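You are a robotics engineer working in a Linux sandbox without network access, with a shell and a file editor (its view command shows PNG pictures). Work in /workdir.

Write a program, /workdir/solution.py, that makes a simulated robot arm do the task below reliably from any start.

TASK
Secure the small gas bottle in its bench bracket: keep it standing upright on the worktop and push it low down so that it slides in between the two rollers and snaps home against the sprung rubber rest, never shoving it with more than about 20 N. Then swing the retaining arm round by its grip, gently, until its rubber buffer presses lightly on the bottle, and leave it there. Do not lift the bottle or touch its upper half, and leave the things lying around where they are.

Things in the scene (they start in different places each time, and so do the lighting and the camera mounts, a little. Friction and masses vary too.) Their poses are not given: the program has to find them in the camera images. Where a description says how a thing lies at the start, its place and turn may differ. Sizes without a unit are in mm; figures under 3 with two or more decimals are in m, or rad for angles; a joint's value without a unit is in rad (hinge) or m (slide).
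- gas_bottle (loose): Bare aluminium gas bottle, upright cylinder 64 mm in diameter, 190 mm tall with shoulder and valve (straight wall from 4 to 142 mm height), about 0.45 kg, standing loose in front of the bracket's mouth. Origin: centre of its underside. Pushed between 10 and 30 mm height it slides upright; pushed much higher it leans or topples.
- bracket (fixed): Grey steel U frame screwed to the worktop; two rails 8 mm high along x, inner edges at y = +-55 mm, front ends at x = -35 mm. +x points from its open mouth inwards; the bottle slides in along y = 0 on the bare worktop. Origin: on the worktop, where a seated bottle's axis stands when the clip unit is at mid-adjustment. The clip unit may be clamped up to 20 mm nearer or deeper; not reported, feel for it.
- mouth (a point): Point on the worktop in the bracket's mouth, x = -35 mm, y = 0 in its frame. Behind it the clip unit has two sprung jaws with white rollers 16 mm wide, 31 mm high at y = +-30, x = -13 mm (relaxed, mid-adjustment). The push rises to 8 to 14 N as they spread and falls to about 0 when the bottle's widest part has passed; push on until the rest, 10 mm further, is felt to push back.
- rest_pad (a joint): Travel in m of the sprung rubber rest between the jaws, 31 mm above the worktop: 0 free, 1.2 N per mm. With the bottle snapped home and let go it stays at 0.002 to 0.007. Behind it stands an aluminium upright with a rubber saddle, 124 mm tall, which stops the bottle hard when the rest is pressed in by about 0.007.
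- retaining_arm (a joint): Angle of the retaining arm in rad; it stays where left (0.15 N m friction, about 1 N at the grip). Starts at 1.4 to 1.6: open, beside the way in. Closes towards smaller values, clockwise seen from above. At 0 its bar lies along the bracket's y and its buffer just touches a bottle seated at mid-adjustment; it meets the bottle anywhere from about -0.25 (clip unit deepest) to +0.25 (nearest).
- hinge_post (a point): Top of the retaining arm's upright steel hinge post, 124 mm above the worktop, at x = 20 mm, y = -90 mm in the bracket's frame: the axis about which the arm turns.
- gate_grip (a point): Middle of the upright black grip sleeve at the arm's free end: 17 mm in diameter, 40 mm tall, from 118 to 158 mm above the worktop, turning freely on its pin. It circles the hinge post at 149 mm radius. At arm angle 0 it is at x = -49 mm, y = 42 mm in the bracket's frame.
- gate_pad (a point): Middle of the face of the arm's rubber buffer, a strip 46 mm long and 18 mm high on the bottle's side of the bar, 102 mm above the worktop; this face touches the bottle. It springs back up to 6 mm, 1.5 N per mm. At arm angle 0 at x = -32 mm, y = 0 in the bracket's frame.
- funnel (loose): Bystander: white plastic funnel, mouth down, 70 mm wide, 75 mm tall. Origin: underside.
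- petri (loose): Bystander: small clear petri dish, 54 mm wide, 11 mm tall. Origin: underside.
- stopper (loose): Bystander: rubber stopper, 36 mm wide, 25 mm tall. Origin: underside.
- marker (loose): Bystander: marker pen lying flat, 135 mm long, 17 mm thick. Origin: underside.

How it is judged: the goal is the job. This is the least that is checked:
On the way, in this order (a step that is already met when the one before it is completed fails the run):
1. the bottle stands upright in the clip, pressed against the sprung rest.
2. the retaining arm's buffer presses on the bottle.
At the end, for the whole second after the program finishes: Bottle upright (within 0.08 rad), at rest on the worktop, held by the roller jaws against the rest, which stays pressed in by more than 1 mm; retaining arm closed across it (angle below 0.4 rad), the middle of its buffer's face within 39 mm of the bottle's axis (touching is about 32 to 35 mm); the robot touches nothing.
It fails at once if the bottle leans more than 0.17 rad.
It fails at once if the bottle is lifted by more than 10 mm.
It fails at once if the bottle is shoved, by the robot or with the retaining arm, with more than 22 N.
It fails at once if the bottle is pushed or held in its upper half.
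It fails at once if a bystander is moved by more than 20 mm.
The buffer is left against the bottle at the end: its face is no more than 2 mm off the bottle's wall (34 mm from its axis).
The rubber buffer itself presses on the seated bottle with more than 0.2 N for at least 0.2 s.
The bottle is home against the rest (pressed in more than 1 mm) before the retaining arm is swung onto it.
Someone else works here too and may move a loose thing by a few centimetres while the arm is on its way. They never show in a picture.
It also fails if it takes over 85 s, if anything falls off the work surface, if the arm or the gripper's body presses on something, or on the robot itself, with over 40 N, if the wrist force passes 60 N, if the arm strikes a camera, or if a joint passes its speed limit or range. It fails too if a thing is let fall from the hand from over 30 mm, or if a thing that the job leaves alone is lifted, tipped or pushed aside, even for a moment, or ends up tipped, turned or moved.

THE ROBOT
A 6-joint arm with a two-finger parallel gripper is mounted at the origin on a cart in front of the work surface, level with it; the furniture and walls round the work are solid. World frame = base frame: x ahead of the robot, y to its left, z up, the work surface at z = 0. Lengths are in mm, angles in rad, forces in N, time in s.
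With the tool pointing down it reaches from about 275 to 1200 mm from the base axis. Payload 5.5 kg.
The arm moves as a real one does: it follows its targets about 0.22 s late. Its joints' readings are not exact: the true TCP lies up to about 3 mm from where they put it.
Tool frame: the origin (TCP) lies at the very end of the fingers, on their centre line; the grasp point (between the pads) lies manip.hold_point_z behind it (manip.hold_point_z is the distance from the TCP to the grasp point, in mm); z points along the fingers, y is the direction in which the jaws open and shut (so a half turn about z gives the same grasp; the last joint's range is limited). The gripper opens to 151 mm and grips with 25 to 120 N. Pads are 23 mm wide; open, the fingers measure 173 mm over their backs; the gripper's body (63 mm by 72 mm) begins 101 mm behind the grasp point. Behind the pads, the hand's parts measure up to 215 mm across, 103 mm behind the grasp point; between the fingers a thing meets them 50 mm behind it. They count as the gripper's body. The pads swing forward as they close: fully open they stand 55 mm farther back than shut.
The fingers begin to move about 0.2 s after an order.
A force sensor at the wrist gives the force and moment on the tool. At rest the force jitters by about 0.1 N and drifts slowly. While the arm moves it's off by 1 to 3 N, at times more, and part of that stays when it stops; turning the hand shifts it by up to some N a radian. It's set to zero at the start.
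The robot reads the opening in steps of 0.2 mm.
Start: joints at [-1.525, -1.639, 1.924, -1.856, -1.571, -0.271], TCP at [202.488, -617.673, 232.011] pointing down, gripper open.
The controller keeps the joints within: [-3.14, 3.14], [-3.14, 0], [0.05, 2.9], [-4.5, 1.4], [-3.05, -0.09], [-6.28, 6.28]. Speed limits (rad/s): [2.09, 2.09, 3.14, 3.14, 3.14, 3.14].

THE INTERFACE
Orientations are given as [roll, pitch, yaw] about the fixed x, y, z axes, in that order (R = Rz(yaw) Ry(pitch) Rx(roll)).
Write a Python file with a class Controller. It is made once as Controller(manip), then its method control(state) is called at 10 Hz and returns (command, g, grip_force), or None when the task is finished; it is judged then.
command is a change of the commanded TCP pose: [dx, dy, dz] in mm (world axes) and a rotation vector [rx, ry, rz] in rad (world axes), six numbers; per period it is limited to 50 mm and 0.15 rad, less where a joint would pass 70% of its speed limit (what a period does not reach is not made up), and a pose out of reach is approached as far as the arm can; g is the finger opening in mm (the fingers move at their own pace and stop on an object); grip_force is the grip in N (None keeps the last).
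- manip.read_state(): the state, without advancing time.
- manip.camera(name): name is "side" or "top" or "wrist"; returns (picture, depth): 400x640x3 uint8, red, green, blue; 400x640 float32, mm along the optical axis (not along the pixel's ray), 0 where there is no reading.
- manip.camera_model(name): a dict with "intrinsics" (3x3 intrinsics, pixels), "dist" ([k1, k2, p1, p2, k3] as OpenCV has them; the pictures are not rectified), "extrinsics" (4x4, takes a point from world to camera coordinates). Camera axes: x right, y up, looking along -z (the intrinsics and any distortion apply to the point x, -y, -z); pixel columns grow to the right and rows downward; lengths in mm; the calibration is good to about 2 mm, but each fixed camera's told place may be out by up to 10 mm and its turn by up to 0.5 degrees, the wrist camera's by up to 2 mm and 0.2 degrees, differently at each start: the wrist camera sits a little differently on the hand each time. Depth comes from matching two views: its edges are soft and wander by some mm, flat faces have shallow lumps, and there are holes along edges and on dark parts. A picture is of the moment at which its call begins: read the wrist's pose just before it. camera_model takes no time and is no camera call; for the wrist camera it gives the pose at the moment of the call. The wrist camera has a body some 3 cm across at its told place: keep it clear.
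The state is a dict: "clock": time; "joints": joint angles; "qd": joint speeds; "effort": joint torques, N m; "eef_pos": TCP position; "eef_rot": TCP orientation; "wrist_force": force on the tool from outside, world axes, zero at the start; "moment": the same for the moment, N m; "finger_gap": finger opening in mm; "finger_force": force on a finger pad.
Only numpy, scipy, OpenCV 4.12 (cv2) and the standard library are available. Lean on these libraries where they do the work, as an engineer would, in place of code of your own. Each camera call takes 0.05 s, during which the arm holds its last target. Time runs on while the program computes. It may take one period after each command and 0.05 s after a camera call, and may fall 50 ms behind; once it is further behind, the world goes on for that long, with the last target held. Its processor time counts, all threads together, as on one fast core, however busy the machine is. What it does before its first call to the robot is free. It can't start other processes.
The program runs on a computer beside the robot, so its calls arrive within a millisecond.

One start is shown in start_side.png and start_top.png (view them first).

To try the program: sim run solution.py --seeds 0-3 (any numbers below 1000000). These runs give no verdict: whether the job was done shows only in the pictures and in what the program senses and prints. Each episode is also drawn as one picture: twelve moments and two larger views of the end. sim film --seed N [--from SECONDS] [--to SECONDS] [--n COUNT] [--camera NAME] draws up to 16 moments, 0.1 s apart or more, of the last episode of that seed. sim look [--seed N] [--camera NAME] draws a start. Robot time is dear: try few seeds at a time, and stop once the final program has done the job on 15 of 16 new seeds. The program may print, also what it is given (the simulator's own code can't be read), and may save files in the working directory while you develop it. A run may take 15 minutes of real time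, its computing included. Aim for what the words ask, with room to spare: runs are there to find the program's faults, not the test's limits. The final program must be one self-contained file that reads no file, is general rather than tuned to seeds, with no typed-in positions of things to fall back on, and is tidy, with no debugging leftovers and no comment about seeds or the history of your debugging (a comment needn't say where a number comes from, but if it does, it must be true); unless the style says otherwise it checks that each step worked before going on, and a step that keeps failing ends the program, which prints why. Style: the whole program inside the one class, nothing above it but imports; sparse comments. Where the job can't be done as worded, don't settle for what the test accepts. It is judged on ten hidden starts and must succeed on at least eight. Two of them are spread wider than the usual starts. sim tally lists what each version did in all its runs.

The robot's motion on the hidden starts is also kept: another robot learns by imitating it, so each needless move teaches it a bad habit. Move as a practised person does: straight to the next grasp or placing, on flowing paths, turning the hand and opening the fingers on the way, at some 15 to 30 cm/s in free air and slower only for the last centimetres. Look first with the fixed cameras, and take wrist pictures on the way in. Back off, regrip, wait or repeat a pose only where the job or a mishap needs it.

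View /workdir/start_side.png

View /workdir/start_top.png

```bash
cd /workdir; ls -la; sim --help; sim run --help; sim look --help; nproc; python3 -c "import scipy, cv2; print(scipy.__version__, cv2.__version__)"; python3 -c "import matplotlib"
```

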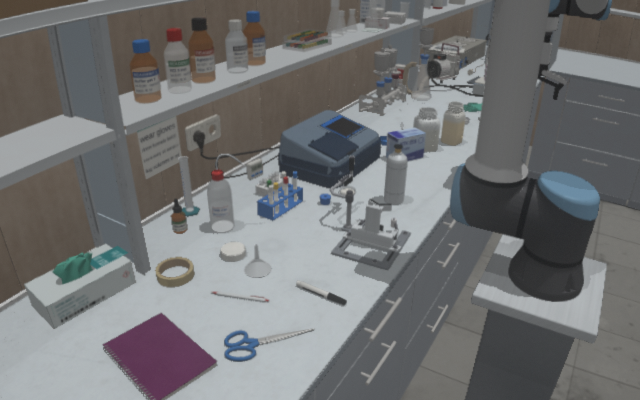

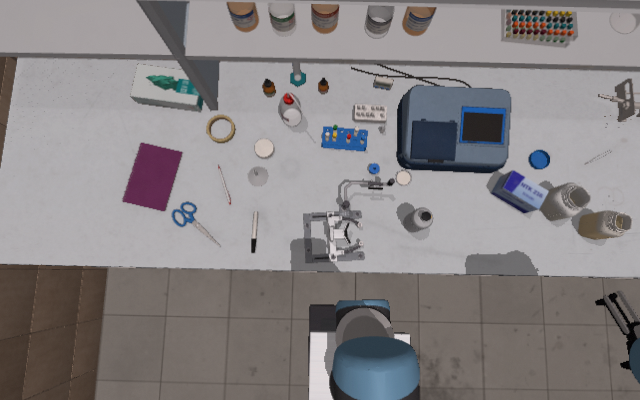

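```text
total 616
drwxr-xr-x  3 agent agent   4096 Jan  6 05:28 .
drwxr-xr-x 23 root  root    4096 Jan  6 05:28 ..
drwxr-xr-x  2 agent agent   4096 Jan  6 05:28 pics
-rw-r--r--  1 agent agent 313082 Jan  1  1970 start_side.png
-rw-r--r--  1 agent agent 299461 Jan  1  1970 start_top.png
usage: sim [-h] {run,look,film,tally} ...

positional arguments:
  {run,look,film,tally}

options:
  -h, --help            show this help message and exit
usage: sim run [-h] [--seeds SEEDS] [--film] program

positional arguments:
  program

options:
  -h, --help     show this help message and exit
  --seeds SEEDS
  --film
usage: sim look [-h] [--seed SEED] [--camera CAMERA]

options:
  -h, --help       show this help message and exit
  --seed SEED
  --camera CAMERA
4
1.16.1 4.12.0
Traceback (most recent call last):
  File "<string>", line 1, in <module>
    import matplotlib
ModuleNotFoundError: No module named 'matplotlib'
```

```bash
cd /workdir; for s in 1 2 3 4 5 6; do sim look --seed $s --camera top; done; sim look --seed 1 --camera wrist; sim film --help; ls pics
cat > grab.py <<'E'
import numpy as np, pickle, time
class Controller:
    def __init__(s, m):
        s.m=m
    def control(s, st):
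        d={'state':st}
        for c in ('top','side','wrist'):
            d[c]=(s.m.camera_model(c),)+tuple(s.m.camera(c))
        print(st, s.m.hold_point_z, [d[c][0] for c in ('top','side','wrist')])
        pickle.dump(d,open('/workdir/data/g_%d.pkl'%(time.time()*1000),'wb'))
        return None
E
mkdir -p data; time sim run grab.py --seeds 0; ls data
```

```text
picture: /workdir/pics/look_1.png
picture: /workdir/pics/look_2.png
picture: /workdir/pics/look_3.png
picture: /workdir/pics/look_4.png
picture: /workdir/pics/look_5.png
picture: /workdir/pics/look_6.png
picture: /workdir/pics/look_7.png
usage: sim film [-h] [--seed SEED] [--from START] [--to STOP] [--n N]
                [--camera CAMERA]

options:
  -h, --help       show this help message and exit
  --seed SEED
  --from START
  --to STOP
  --n N
  --camera CAMERA
look_1.png
look_2.png
look_3.png
look_4.png
look_5.png
look_6.png
look_7.png
seed 0: ran (1.45 s)
  peaks (forces smoothed over 0.04 s; joint_speed as a share of its limit): {'wrist_N': 0.03, 'joint_speed': 0.0}
  printed:
    {'clock': 0.0, 'joints': array([-1.52500718, -1.63870379,  1.92421367, -1.85629734, -1.57080097,
           -0.27101877]), 'qd': array([ 0.00038143, -0.00035952, -0.00085037, -0.00050237, -0.00070537,
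           -0.00014323]), 'effort': array([ 5.45761808e-03, -3.99880004e+01, -4.72250658e+01, -4.54387296e+00,
           -1.31020331e-02,  2.84137272e-03]), 'eef_pos': array([ 202.48285241, -617.6651681 ,  232.00379627]), 'eef_rot': array([ 3.14159055e+00,  9.78441044e-06, -1.25398841e+00]), 'wrist_force': array([0., 0., 0.]), 'moment': array([-6.73817462e-05, -9.48082696e-04,  5.73505083e-04]), 'finger_force': 0.0, 'finger_gap': 150.72} 18.0 [{'intrinsics': array([[430.25872799,   0.        , 320.60571702],
           [  0.        , 430.25872799, 194.90044677],
           [  0.        ,   0.        ,   1.        ]]), 'dist': array([-0.01524584,  0.        ,  0.        ,  0.        ,  0.        ]), 'extrinsics': array([[-2.65979528e-04, -9.99997819e-01,  2.07140771e-03,
             1.65664290e+02],
           [ 9.81665659e-01,  1.33730213e-04,  1.90610901e-01,
            -6.01784736e+02],
           [-1.90610762e-01,  2.08412841e-03,  9.81663483e-01,
            -1.30684251e+03],
           [ 0.00000000e+00,  0.00000000e+00,  0.00000000e+00,
             1.00000000e+00]])}, {'intrinsics': array([[497.01218954,   0.        , 322.580073  ],
           [  0.        , 497.01218954, 199.97925322],
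           [  0.        ,   0.        ,   1.        ]]), 'dist': array([-0.1516039,  0.       ,  0.       ,  0.       ,  0.       ]), 'extrinsics': array([[-8.57059598e-01, -5.15075919e-01, -1.20682344e-02,
             5.61287796e+02],
           [ 2.40994073e-01, -4.21484772e-01,  8.74226769e-01,
            -1.64745078e+02],
           [-4.55379734e-01,  7.46356070e-01,  4.85367813e-01,
            -1.22409713e+03],
           [ 0.00000000e+00,  0.00000000e+00,  0.00000000e+00,
             1.00000000e+00]])}, {'intrinsics': array([[372.02123207,   0.        , 316.57770338],
           [  0.        , 372.02123207, 204.90295082],
           [  0.        ,   0.        ,   1.        ]]), 'dist': array([-0.05750682,  0.        ,  0.        ,  0.        ,  0.        ]), 'extrinsics': array([[-9.50352115e-01, -3.11175894e-01,  6.48558050e-04,
            -1.10616099e+01],
           [ 2.91618374e-01, -8.91345518e-01, -3.47076204e-01,
            -5.40170183e+02],
           [ 1.08579837e-01, -3.29655473e-01,  9.37836706e-01,
            -6.84952437e+02],
           [ 0.00000000e+00,  0.00000000e+00,  0.00000000e+00,
             1.00000000e+00]])}]
1 run
g_1799213387118.pkl

real	0m3.988s
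user	0m0.027s
sys	0m0.000s
```

```bash
cd /workdir; python3 -c "
import cv2,numpy as np
I=[cv2.imread('pics/look_%d.png'%i) for i in range(1,7)]
print(I[0].shape)
cv2.imwrite('m.png',np.vstack([np.hstack(I[i:i+2]) for i in (0,2,4)]))
"
```

View /workdir/m.png

View /workdir/pics/look_7.png

```text
(400, 640, 3)
```

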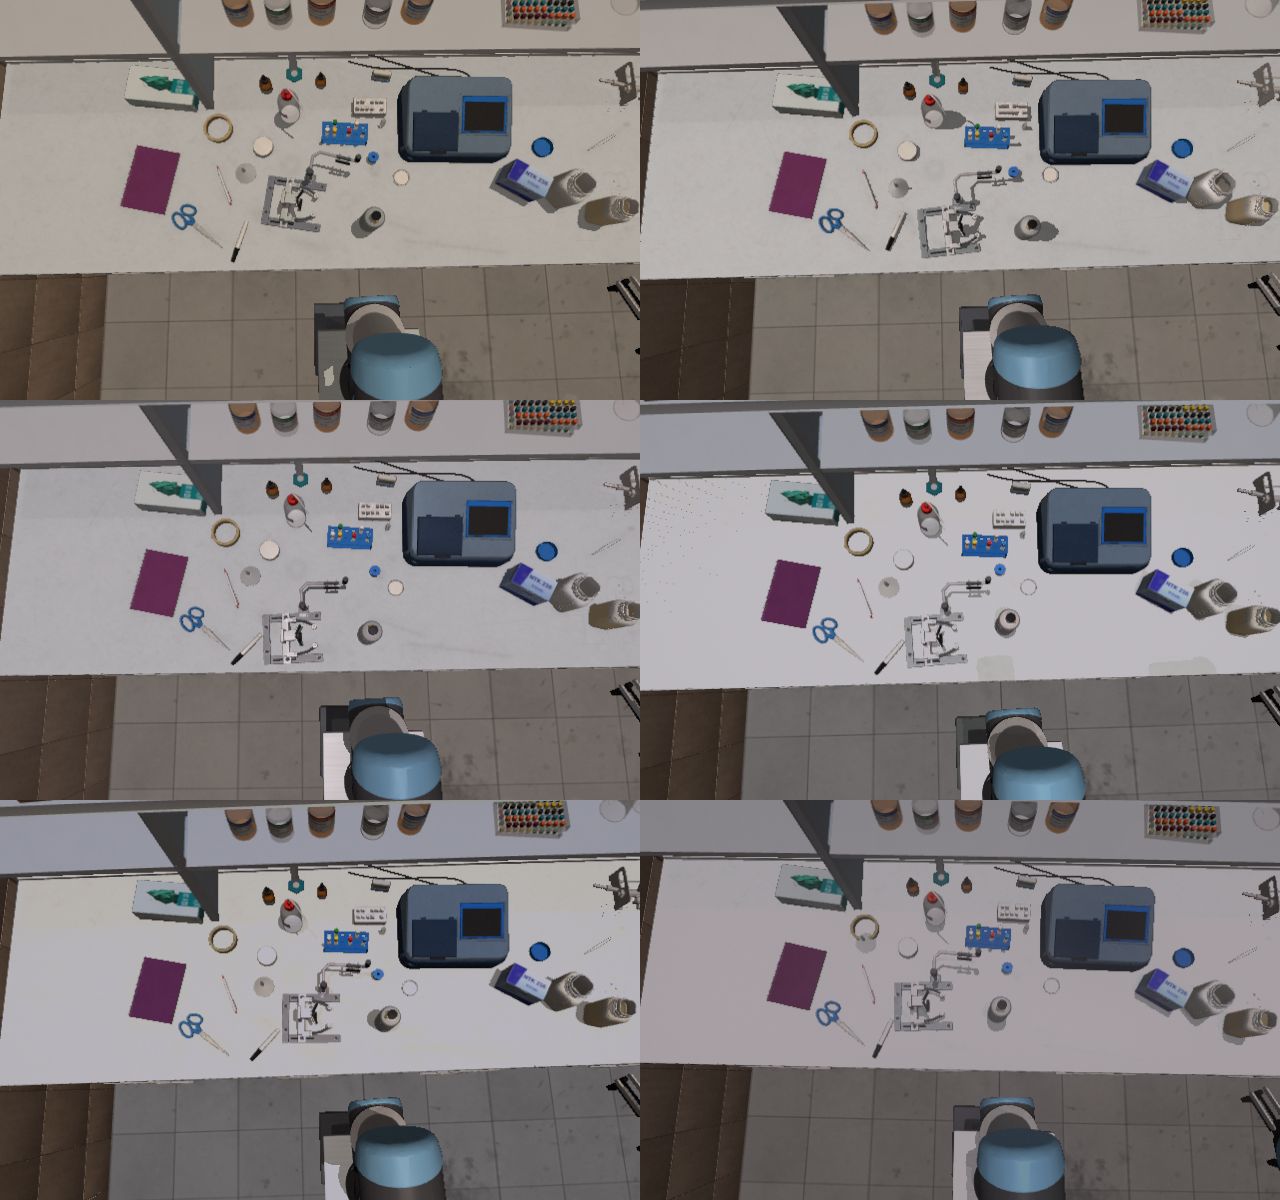

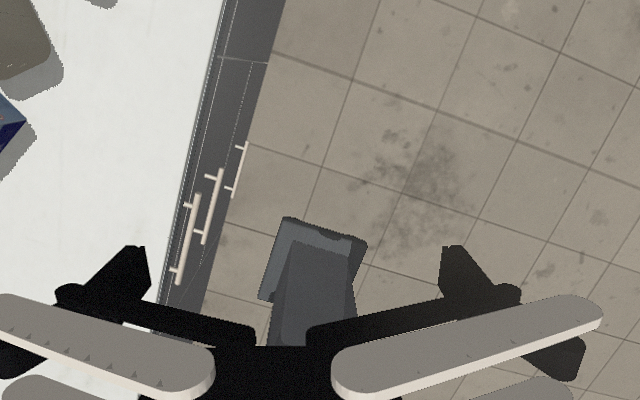

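```bash
cd /workdir; cat > util.py <<'E'
import numpy as np, cv2, pickle, glob
def cloud(m,dep):
    v,u=np.mgrid[:400,:640]
    n=cv2.undistortPoints(np.stack([u,v],-1).reshape(-1,1,2).astype(np.float64),m['intrinsics'],m['dist']).reshape(400,640,2)
    c=np.stack([n[...,0]*dep,-n[...,1]*dep,-dep],-1)
    T=np.linalg.inv(m['extrinsics'])
    P=c@T[:3,:3].T+T[:3,3]
    P[dep<=0]=np.nan
    return P
def hmap(P,col=None,x=(250,750),y=(-250,450),res=1.0,r=1):
    Q=P.reshape(-1,3); ok=np.isfinite(Q[:,0])&(Q[:,2]<260)&(Q[:,2]>-30); Q=Q[ok]
    C=cv2.applyColorMap(np.clip((Q[:,2]+10)/210*255,0,255).astype(np.uint8)[:,None],cv2.COLORMAP_TURBO)[:,0] if col is None else col.reshape(-1,3)[ok][:,::-1]
    o=np.argsort(Q[:,2]); Q=Q[o]; C=C[o]
    H=int((x[1]-x[0])/res);W=int((y[1]-y[0])/res)
    im=np.zeros((H,W,3),np.uint8)
    i=((x[1]-Q[:,0])/res).astype(int); j=((y[1]-Q[:,1])/res).astype(int)
    k=(i>=0)&(i<H)&(j>=0)&(j<W)
    for a,b,c in zip(i[k],j[k],C[k]): im[max(a-r,0):a+r+1,max(b-r,0):b+r+1]=c
    return im
E
python3 -c "
from util import *
d=pickle.load(open(sorted(glob.glob('data/g_*'))[0],'rb'))
o=[]
for c in ('top','side'):
    m,im,dep=d[c];P=cloud(m,dep);print(np.linalg.inv(m['extrinsics'])[:3,3])
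    o.append(np.hstack([hmap(P),hmap(P,im)]))
cv2.imwrite('m.png',np.vstack(o))
from scipy.spatial.transform import Rotation as R
st=d['state'];T=np.eye(4);T[:3,:3]=R.from_euler('xyz',st['eef_rot']).as_matrix();T[:3,3]=st['eef_pos']
print(np.round(np.linalg.inv(T)@np.linalg.inv(d['wrist'][0]['extrinsics']),3))
a=cv2.resize(d['top'][1][150:290,280:460,::-1],None,fx=4,fy=4,interpolation=cv2.INTER_CUBIC)
b=cv2.resize(d['side'][1][135:275,290:470,::-1],None,fx=4,fy=4,interpolation=cv2.INTER_CUBIC)
cv2.imwrite('m2.png',np.hstack([a,b]))
"
```

View /workdir/m.png

View /workdir/m2.png

```text
[ 341.69722551  168.46803307 1397.24314357]
[ -36.66934441 1133.28060829  744.93565601]
[[-0.00000e+00  9.38000e-01  3.47000e-01  9.43090e+01]
 [ 1.00000e+00  1.00000e-03 -0.00000e+00  1.10300e+01]
 [-1.00000e-03  3.47000e-01 -9.38000e-01 -2.22898e+02]
 [ 0.00000e+00  0.00000e+00  0.00000e+00  1.00000e+00]]
```

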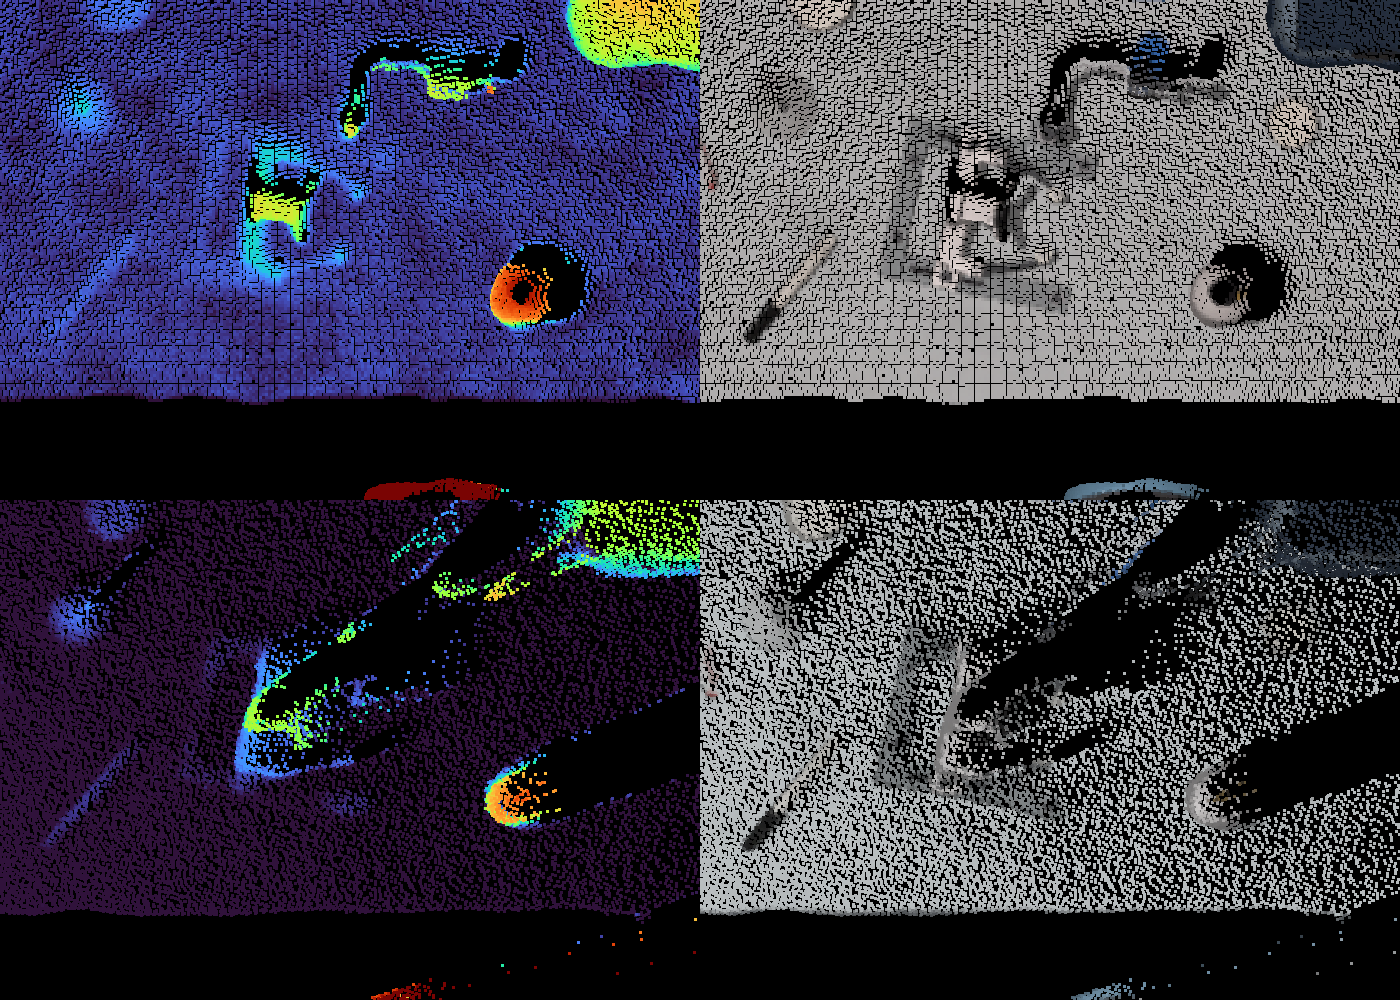

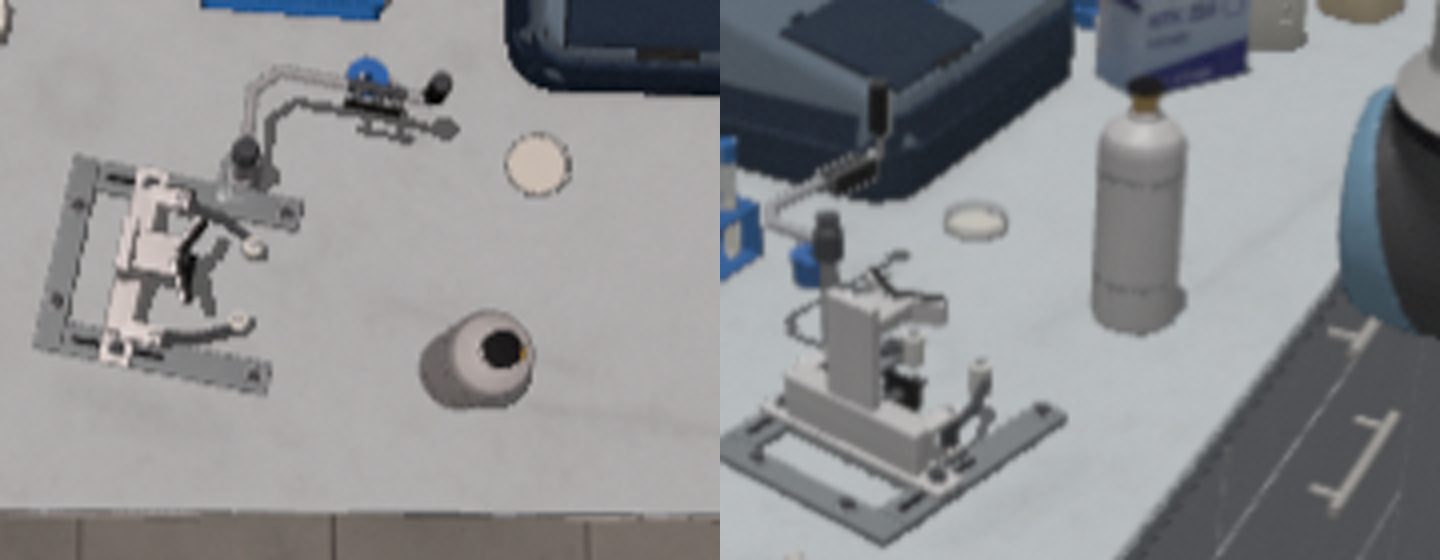

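```bash
cd /workdir; cat > scan.py <<'E'
import numpy as np, pickle, time
from scipy.spatial.transform import Rotation as R
def ori(h,t): return R.from_euler('z',h)*R.from_euler('y',-t)*R.from_euler('x',np.pi)
class Controller:
    def __init__(s, m):
        s.m=m; s.g=s.run(); s.shots=[]; s.log=[]
    def snap(s,c):
        st=s.m.read_state(); s.shots.append((c,st,s.m.camera_model(c))+tuple(s.m.camera(c)))
    def go(s,p,r,T,g,shoot=0):
        p0,r0=s.p.copy(),s.r; n=int(T*10); rv=(r*r0.inv()).as_rotvec()
        for i in range(1,n+1):
            u=(1-np.cos(np.pi*i/n))/2
            pn=p0+(np.array(p)-p0)*u; rn=R.from_rotvec(rv*u)*r0
            c=np.r_[pn-s.p,(rn*s.r.inv()).as_rotvec()]; s.p,s.r=pn,rn
            if shoot and i%shoot==0: s.snap('wrist')
            yield c,g,None
        for i in range(6): yield np.zeros(6),g,None
        print(s.p-s.st['eef_pos'],s.st['joints'].round(2),s.st['wrist_force'].round(2))
        s.snap('wrist')
    def run(s):
        s.p=s.st['eef_pos'].copy(); s.r=R.from_euler('xyz',s.st['eef_rot'])
        s.snap('top'); s.snap('side')
        yield from s.go([450,-130,225],ori(1.45,.7),3.5,30,6)
        yield from s.go([450,-170,120],ori(1.45,.7),1.2,30)
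        yield from s.go([450,-150,40],ori(1.45,.7),1.2,30)
        yield from s.go([450,-170,230],ori(1.45,.7),1.5,30)
        yield from s.go([540,30,215],ori(1.45,.2),2,30)
        yield from s.go([600,-20,200],ori(1.85,0),1.5,40)
        yield from s.go([500,80,215],ori(.5,0),2,40)
        pickle.dump((s.shots,s.log),open('/workdir/data/s_%d.pkl'%(time.time()*1000),'wb'))
    def control(s, st):
        s.st=st; s.log.append((st,getattr(s,'p',None)))
        return next(s.g,None)
E
sim run scan.py --seeds 0; python3 -c "
from util import *
S,L=pickle.load(open(sorted(glob.glob('data/s_*'))[-1],'rb'))
I=[s[3][...,::-1] for s in S[2:]];print(len(I))
cv2.imwrite('m.png',np.vstack([np.hstack(I[i:i+3]) for i in (0,3,6,9)]))
for st,p in L[:70]: print(round(st['clock'],2),st['eef_pos'].round(1),p if p is None else p.round(1),st['wrist_force'].round(2),round(st['finger_gap'],1))
"
```

View /workdir/m.png

```text
seed 0: ran (19.1 s)
  peaks (forces smoothed over 0.04 s; joint_speed as a share of its limit): {'wrist_N': 0.83, 'joint_speed': 0.36}
  printed:
    [ 0.0118119   0.04642777 -0.00110146] [-1.05 -1.73  2.06 -1.31 -1.18 -2.63] [-0.5  -0.94 -0.59]
    [-0.00435018 -0.0285945  -0.07341087] [-1.09 -1.59  2.14 -1.52 -1.2  -2.66] [-0.55 -0.92 -0.44]
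    [-0.00389788  0.01823257 -0.05809545] [-1.07 -1.52  2.25 -1.7  -1.19 -2.64] [-0.47 -0.87 -0.26]
    [-0.00627703  0.00413668  0.07963334] [-1.09 -1.68  2.01 -1.3  -1.2  -2.66] [-0.48 -1.05 -0.35]
    [ 0.01808852  0.04885209 -0.00929704] [-0.42 -1.84  2.12 -1.79 -1.38 -1.88] [-0.55 -1.17 -0.13]
    [ 0.03043085 -0.01625424 -0.00801793] [-0.33 -1.71  2.05 -1.91 -1.57 -2.18] [-0.28 -1.12  0.01]
    [-0.03677474  0.03224002 -0.0033596 ] [-0.19 -1.9   2.16 -1.83 -1.57 -0.69] [-0.95 -0.74 -0.29]
seed 0 drawn, picture: /workdir/pics/film_2_0.png
1 run
12
0.0 [ 202.5 -617.7  232. ] None [0. 0. 0.] 150.7
0.2 [ 202.5 -617.6  232. ] [ 203.  -616.7  232. ] [-0.17 -0.02 -0.08] 150.7
0.3 [ 202.7 -617.2  232. ] [ 204.5 -613.7  231.9] [-0.21 -0.32  0.08] 150.7
0.4 [ 203.5 -615.8  232. ] [ 206.9 -608.9  231.9] [-0.36 -0.28  0.27] 140.7
0.5 [ 205.  -612.8  231.9] [ 210.4 -602.1  231.8] [-0.14 -0.32  0.16] 126.9
0.6 [ 207.4 -608.1  231.8] [ 214.7 -593.5  231.7] [-0.55 -0.47 -0.07] 109.6
0.75 [ 211.9 -599.   231.7] [ 220.  -583.2  231.5] [-0.98 -0.76  0.12] 80.6
0.85 [ 215.5 -591.9  231.6] [ 226.1 -571.1  231.3] [-0.04 -1.1  -0.05] 64.5
0.95 [ 220.2 -582.6  231.5] [ 233.  -557.5  231.1] [-0.63 -0.92 -0.6 ] 48.6
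1.05 [ 226.  -571.2  231.3] [ 240.7 -542.3  230.9] [-0.31 -0.12  0.14] 32.4
1.15 [ 232.7 -558.   231. ] [ 249.1 -525.9  230.7] [ 0.09 -0.15  0.06] 30.0
1.25 [ 240.1 -543.2  230.8] [ 258.1 -508.2  230.4] [-0.69 -0.09  0.12] 30.0
1.4 [ 251.4 -521.1  230.5] [ 267.6 -489.4  230.2] [-0.5   0.98 -0.39] 30.0
1.5 [ 258.7 -506.6  230.3] [ 277.6 -469.7  229.9] [-0.33  0.5   0.06] 30.0
1.6 [ 267.3 -489.8  229.9] [ 288.  -449.2  229.6] [-0.63  0.58  0.38] 30.0
1.7 [ 276.9 -471.2  229.6] [ 298.7 -428.1  229.3] [-0.77 -0.1  -0.11] 30.0
1.8 [ 287.  -451.3  229.2] [ 309.6 -406.6  229. ] [-1.51  0.36 -0.31] 30.0
1.9 [ 297.6 -430.7  228.9] [ 320.7 -384.8  228.7] [-0.44 -0.46  0.  ] 30.0
2.05 [ 312.4 -401.6  228.4] [ 331.8 -362.9  228.3] [ 0.2  -0.06  0.1 ] 30.0
2.15 [ 321.5 -384.   228.3] [ 342.9 -341.1  228. ] [-1.69  0.1  -0.42] 30.0
2.25 [ 331.5 -364.5  228. ] [ 353.8 -319.6  227.7] [-0.59 -0.58  0.74] 30.0
2.35 [ 342.1 -343.9  227.6] [ 364.5 -298.5  227.4] [-0.93 -0.35 -0.57] 30.0
2.45 [ 352.9 -323.   227.4] [ 374.9 -278.   227.1] [-1.15  0.27 -0.55] 30.0
2.55 [ 363.5 -302.2  227.1] [ 384.9 -258.3  226.8] [-1.11 -0.59 -0.29] 30.0
2.7 [ 377.5 -274.4  226.8] [ 394.4 -239.5  226.6] [-0.97  0.07 -1.04] 30.0
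2.8 [ 385.5 -258.5  226.7] [ 403.4 -221.8  226.3] [-0.34 -0.87 -1.29] 30.0
2.9 [ 394.  -241.8  226.5] [ 411.8 -205.3  226.1] [-0.52 -1.45  0.09] 30.0
3.0 [ 402.5 -225.   226.3] [ 419.4 -190.2  225.9] [-1.39 -2.2   0.12] 30.0
3.1 [ 410.7 -208.9  226.1] [ 426.4 -176.6  225.7] [0.07 0.15 0.03] 30.0
3.2 [ 418.3 -193.8  225.9] [ 432.5 -164.5  225.5] [-0.89 -1.26 -0.49] 30.0
3.35 [ 427.5 -175.1  225.6] [ 437.7 -154.1  225.3] [-0.79 -1.68 -0.27] 30.0
3.45 [ 432.4 -165.4  225.5] [ 442.1 -145.5  225.2] [-0.89 -0.95  0.28] 30.0
3.55 [ 437.  -156.2  225.4] [ 445.5 -138.8  225.1] [-0.18 -1.43 -1.05] 30.0
3.65 [ 441.1 -148.   225.3] [ 448.  -133.9  225.1] [-0.8  -0.81 -0.81] 30.0
3.75 [ 444.4 -141.3  225.2] [ 449.5 -131.   225. ] [-0.32 -0.71 -0.68] 30.0
3.85 [ 446.9 -136.3  225.1] [ 450. -130.  225.] [ 0.05 -0.84 -0.29] 30.0
3.95 [ 448.5 -133.   225. ] [ 450. -130.  225.] [-0.38 -0.55 -0.61] 30.0
4.05 [ 449.3 -131.4  225. ] [ 450. -130.  225.] [-0.41 -0.81 -0.43] 30.0
4.15 [ 449.7 -130.6  225. ] [ 450. -130.  225.] [-0.5  -0.97 -0.45] 30.0
4.25 [ 449.9 -130.2  225. ] [ 450. -130.  225.] [-0.41 -1.01 -0.33] 30.0
4.35 [ 450.  -130.1  225. ] [ 450. -130.  225.] [-0.49 -1.1  -0.54] 30.0
4.45 [ 450. -130.  225.] [ 450. -130.  225.] [-0.5  -0.94 -0.59] 30.0
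4.6 [ 450.  -130.1  224.9] [ 450.  -130.7  223.2] [-0.45 -0.88 -0.4 ] 30.0
4.7 [ 450.  -130.4  224.2] [ 450.  -132.7  218. ] [-0.68 -0.97  0.07] 30.0
4.8 [ 450.  -131.4  221.6] [ 450.  -135.9  209.6] [-0.71 -0.9  -0.1 ] 30.0
4.9 [ 450.1 -133.4  216.5] [ 450.  -140.   198.8] [-0.28 -1.02  0.35] 30.0
5.0 [ 450.1 -136.4  208.7] [ 450.  -144.8  186.1] [-0.14 -1.09  0.12] 30.0
5.1 [ 450.2 -140.3  198.6] [ 450.  -150.   172.5] [-1.26 -0.69 -0.66] 30.0
5.2 [ 450.2 -144.8  186.8] [ 450.  -155.2  158.9] [-0.42 -1.62 -0.74] 30.0
5.3 [ 450.2 -149.7  174. ] [ 450.  -160.   146.2] [-0.04 -1.29 -0.66] 30.0
5.4 [ 450.2 -154.6  161.2] [ 450.  -164.1  135.4] [-1.04 -0.52 -1.34] 30.0
5.5 [ 450.1 -159.1  149.1] [ 450.  -167.3  127. ] [-1.1  -1.5  -0.56] 30.0
5.6 [ 450.1 -163.1  138.6] [ 450.  -169.3  121.8] [-0.69 -0.97 -0.49] 30.0
5.7 [ 450.  -166.1  130.5] [ 450. -170.  120.] [-0.55 -1.31 -0.56] 30.0
5.8 [ 450.  -168.   125.1] [ 450. -170.  120.] [-0.36 -1.14 -0.77] 30.0
5.9 [ 450.  -169.1  122.3] [ 450. -170.  120.] [-0.5  -1.47 -0.35] 30.0
6.0 [ 450.  -169.6  121. ] [ 450. -170.  120.] [-0.25 -0.83 -0.24] 30.0
6.1 [ 450.  -169.8  120.4] [ 450. -170.  120.] [-0.49 -0.68 -0.39] 30.0
6.2 [ 450.  -169.9  120.2] [ 450. -170.  120.] [-0.48 -0.84 -0.38] 30.0
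6.3 [ 450.  -170.   120.1] [ 450. -170.  120.] [-0.55 -0.92 -0.44] 30.0
6.45 [ 450. -170.  120.] [ 450.  -169.7  118.6] [-0.5  -0.81 -0.36] 30.0
6.55 [ 450.  -169.9  119.4] [ 450.  -168.7  114.6] [-0.74 -1.17 -0.13] 30.0
6.65 [ 450.1 -169.4  117.4] [ 450.  -167.1  108.3] [-0.29 -1.13 -0.04] 30.0
6.75 [ 450.1 -168.5  113.5] [ 450. -165.  100.] [-0.53 -1.18  0.19] 30.0
6.85 [ 450.1 -167.1  107.5] [ 450.  -162.6   90.4] [ 0.01 -1.16  0.48] 30.0
6.95 [ 450.1 -165.2   99.8] [ 450. -160.   80.] [-0.76 -1.07  0.27] 30.0
7.05 [ 450.1 -162.8   90.8] [ 450.  -157.4   69.6] [-0.55 -1.38  0.21] 30.0
7.15 [ 450.1 -160.5   81.1] [ 450. -155.   60.] [-0.22 -0.6   0.45] 30.0
7.25 [ 450.1 -158.    71.3] [ 450.  -152.9   51.7] [-0.75 -0.76 -0.99] 30.0
7.35 [ 450.1 -155.7   62.1] [ 450.  -151.3   45.4] [-0.03 -1.03 -0.08] 30.0
```

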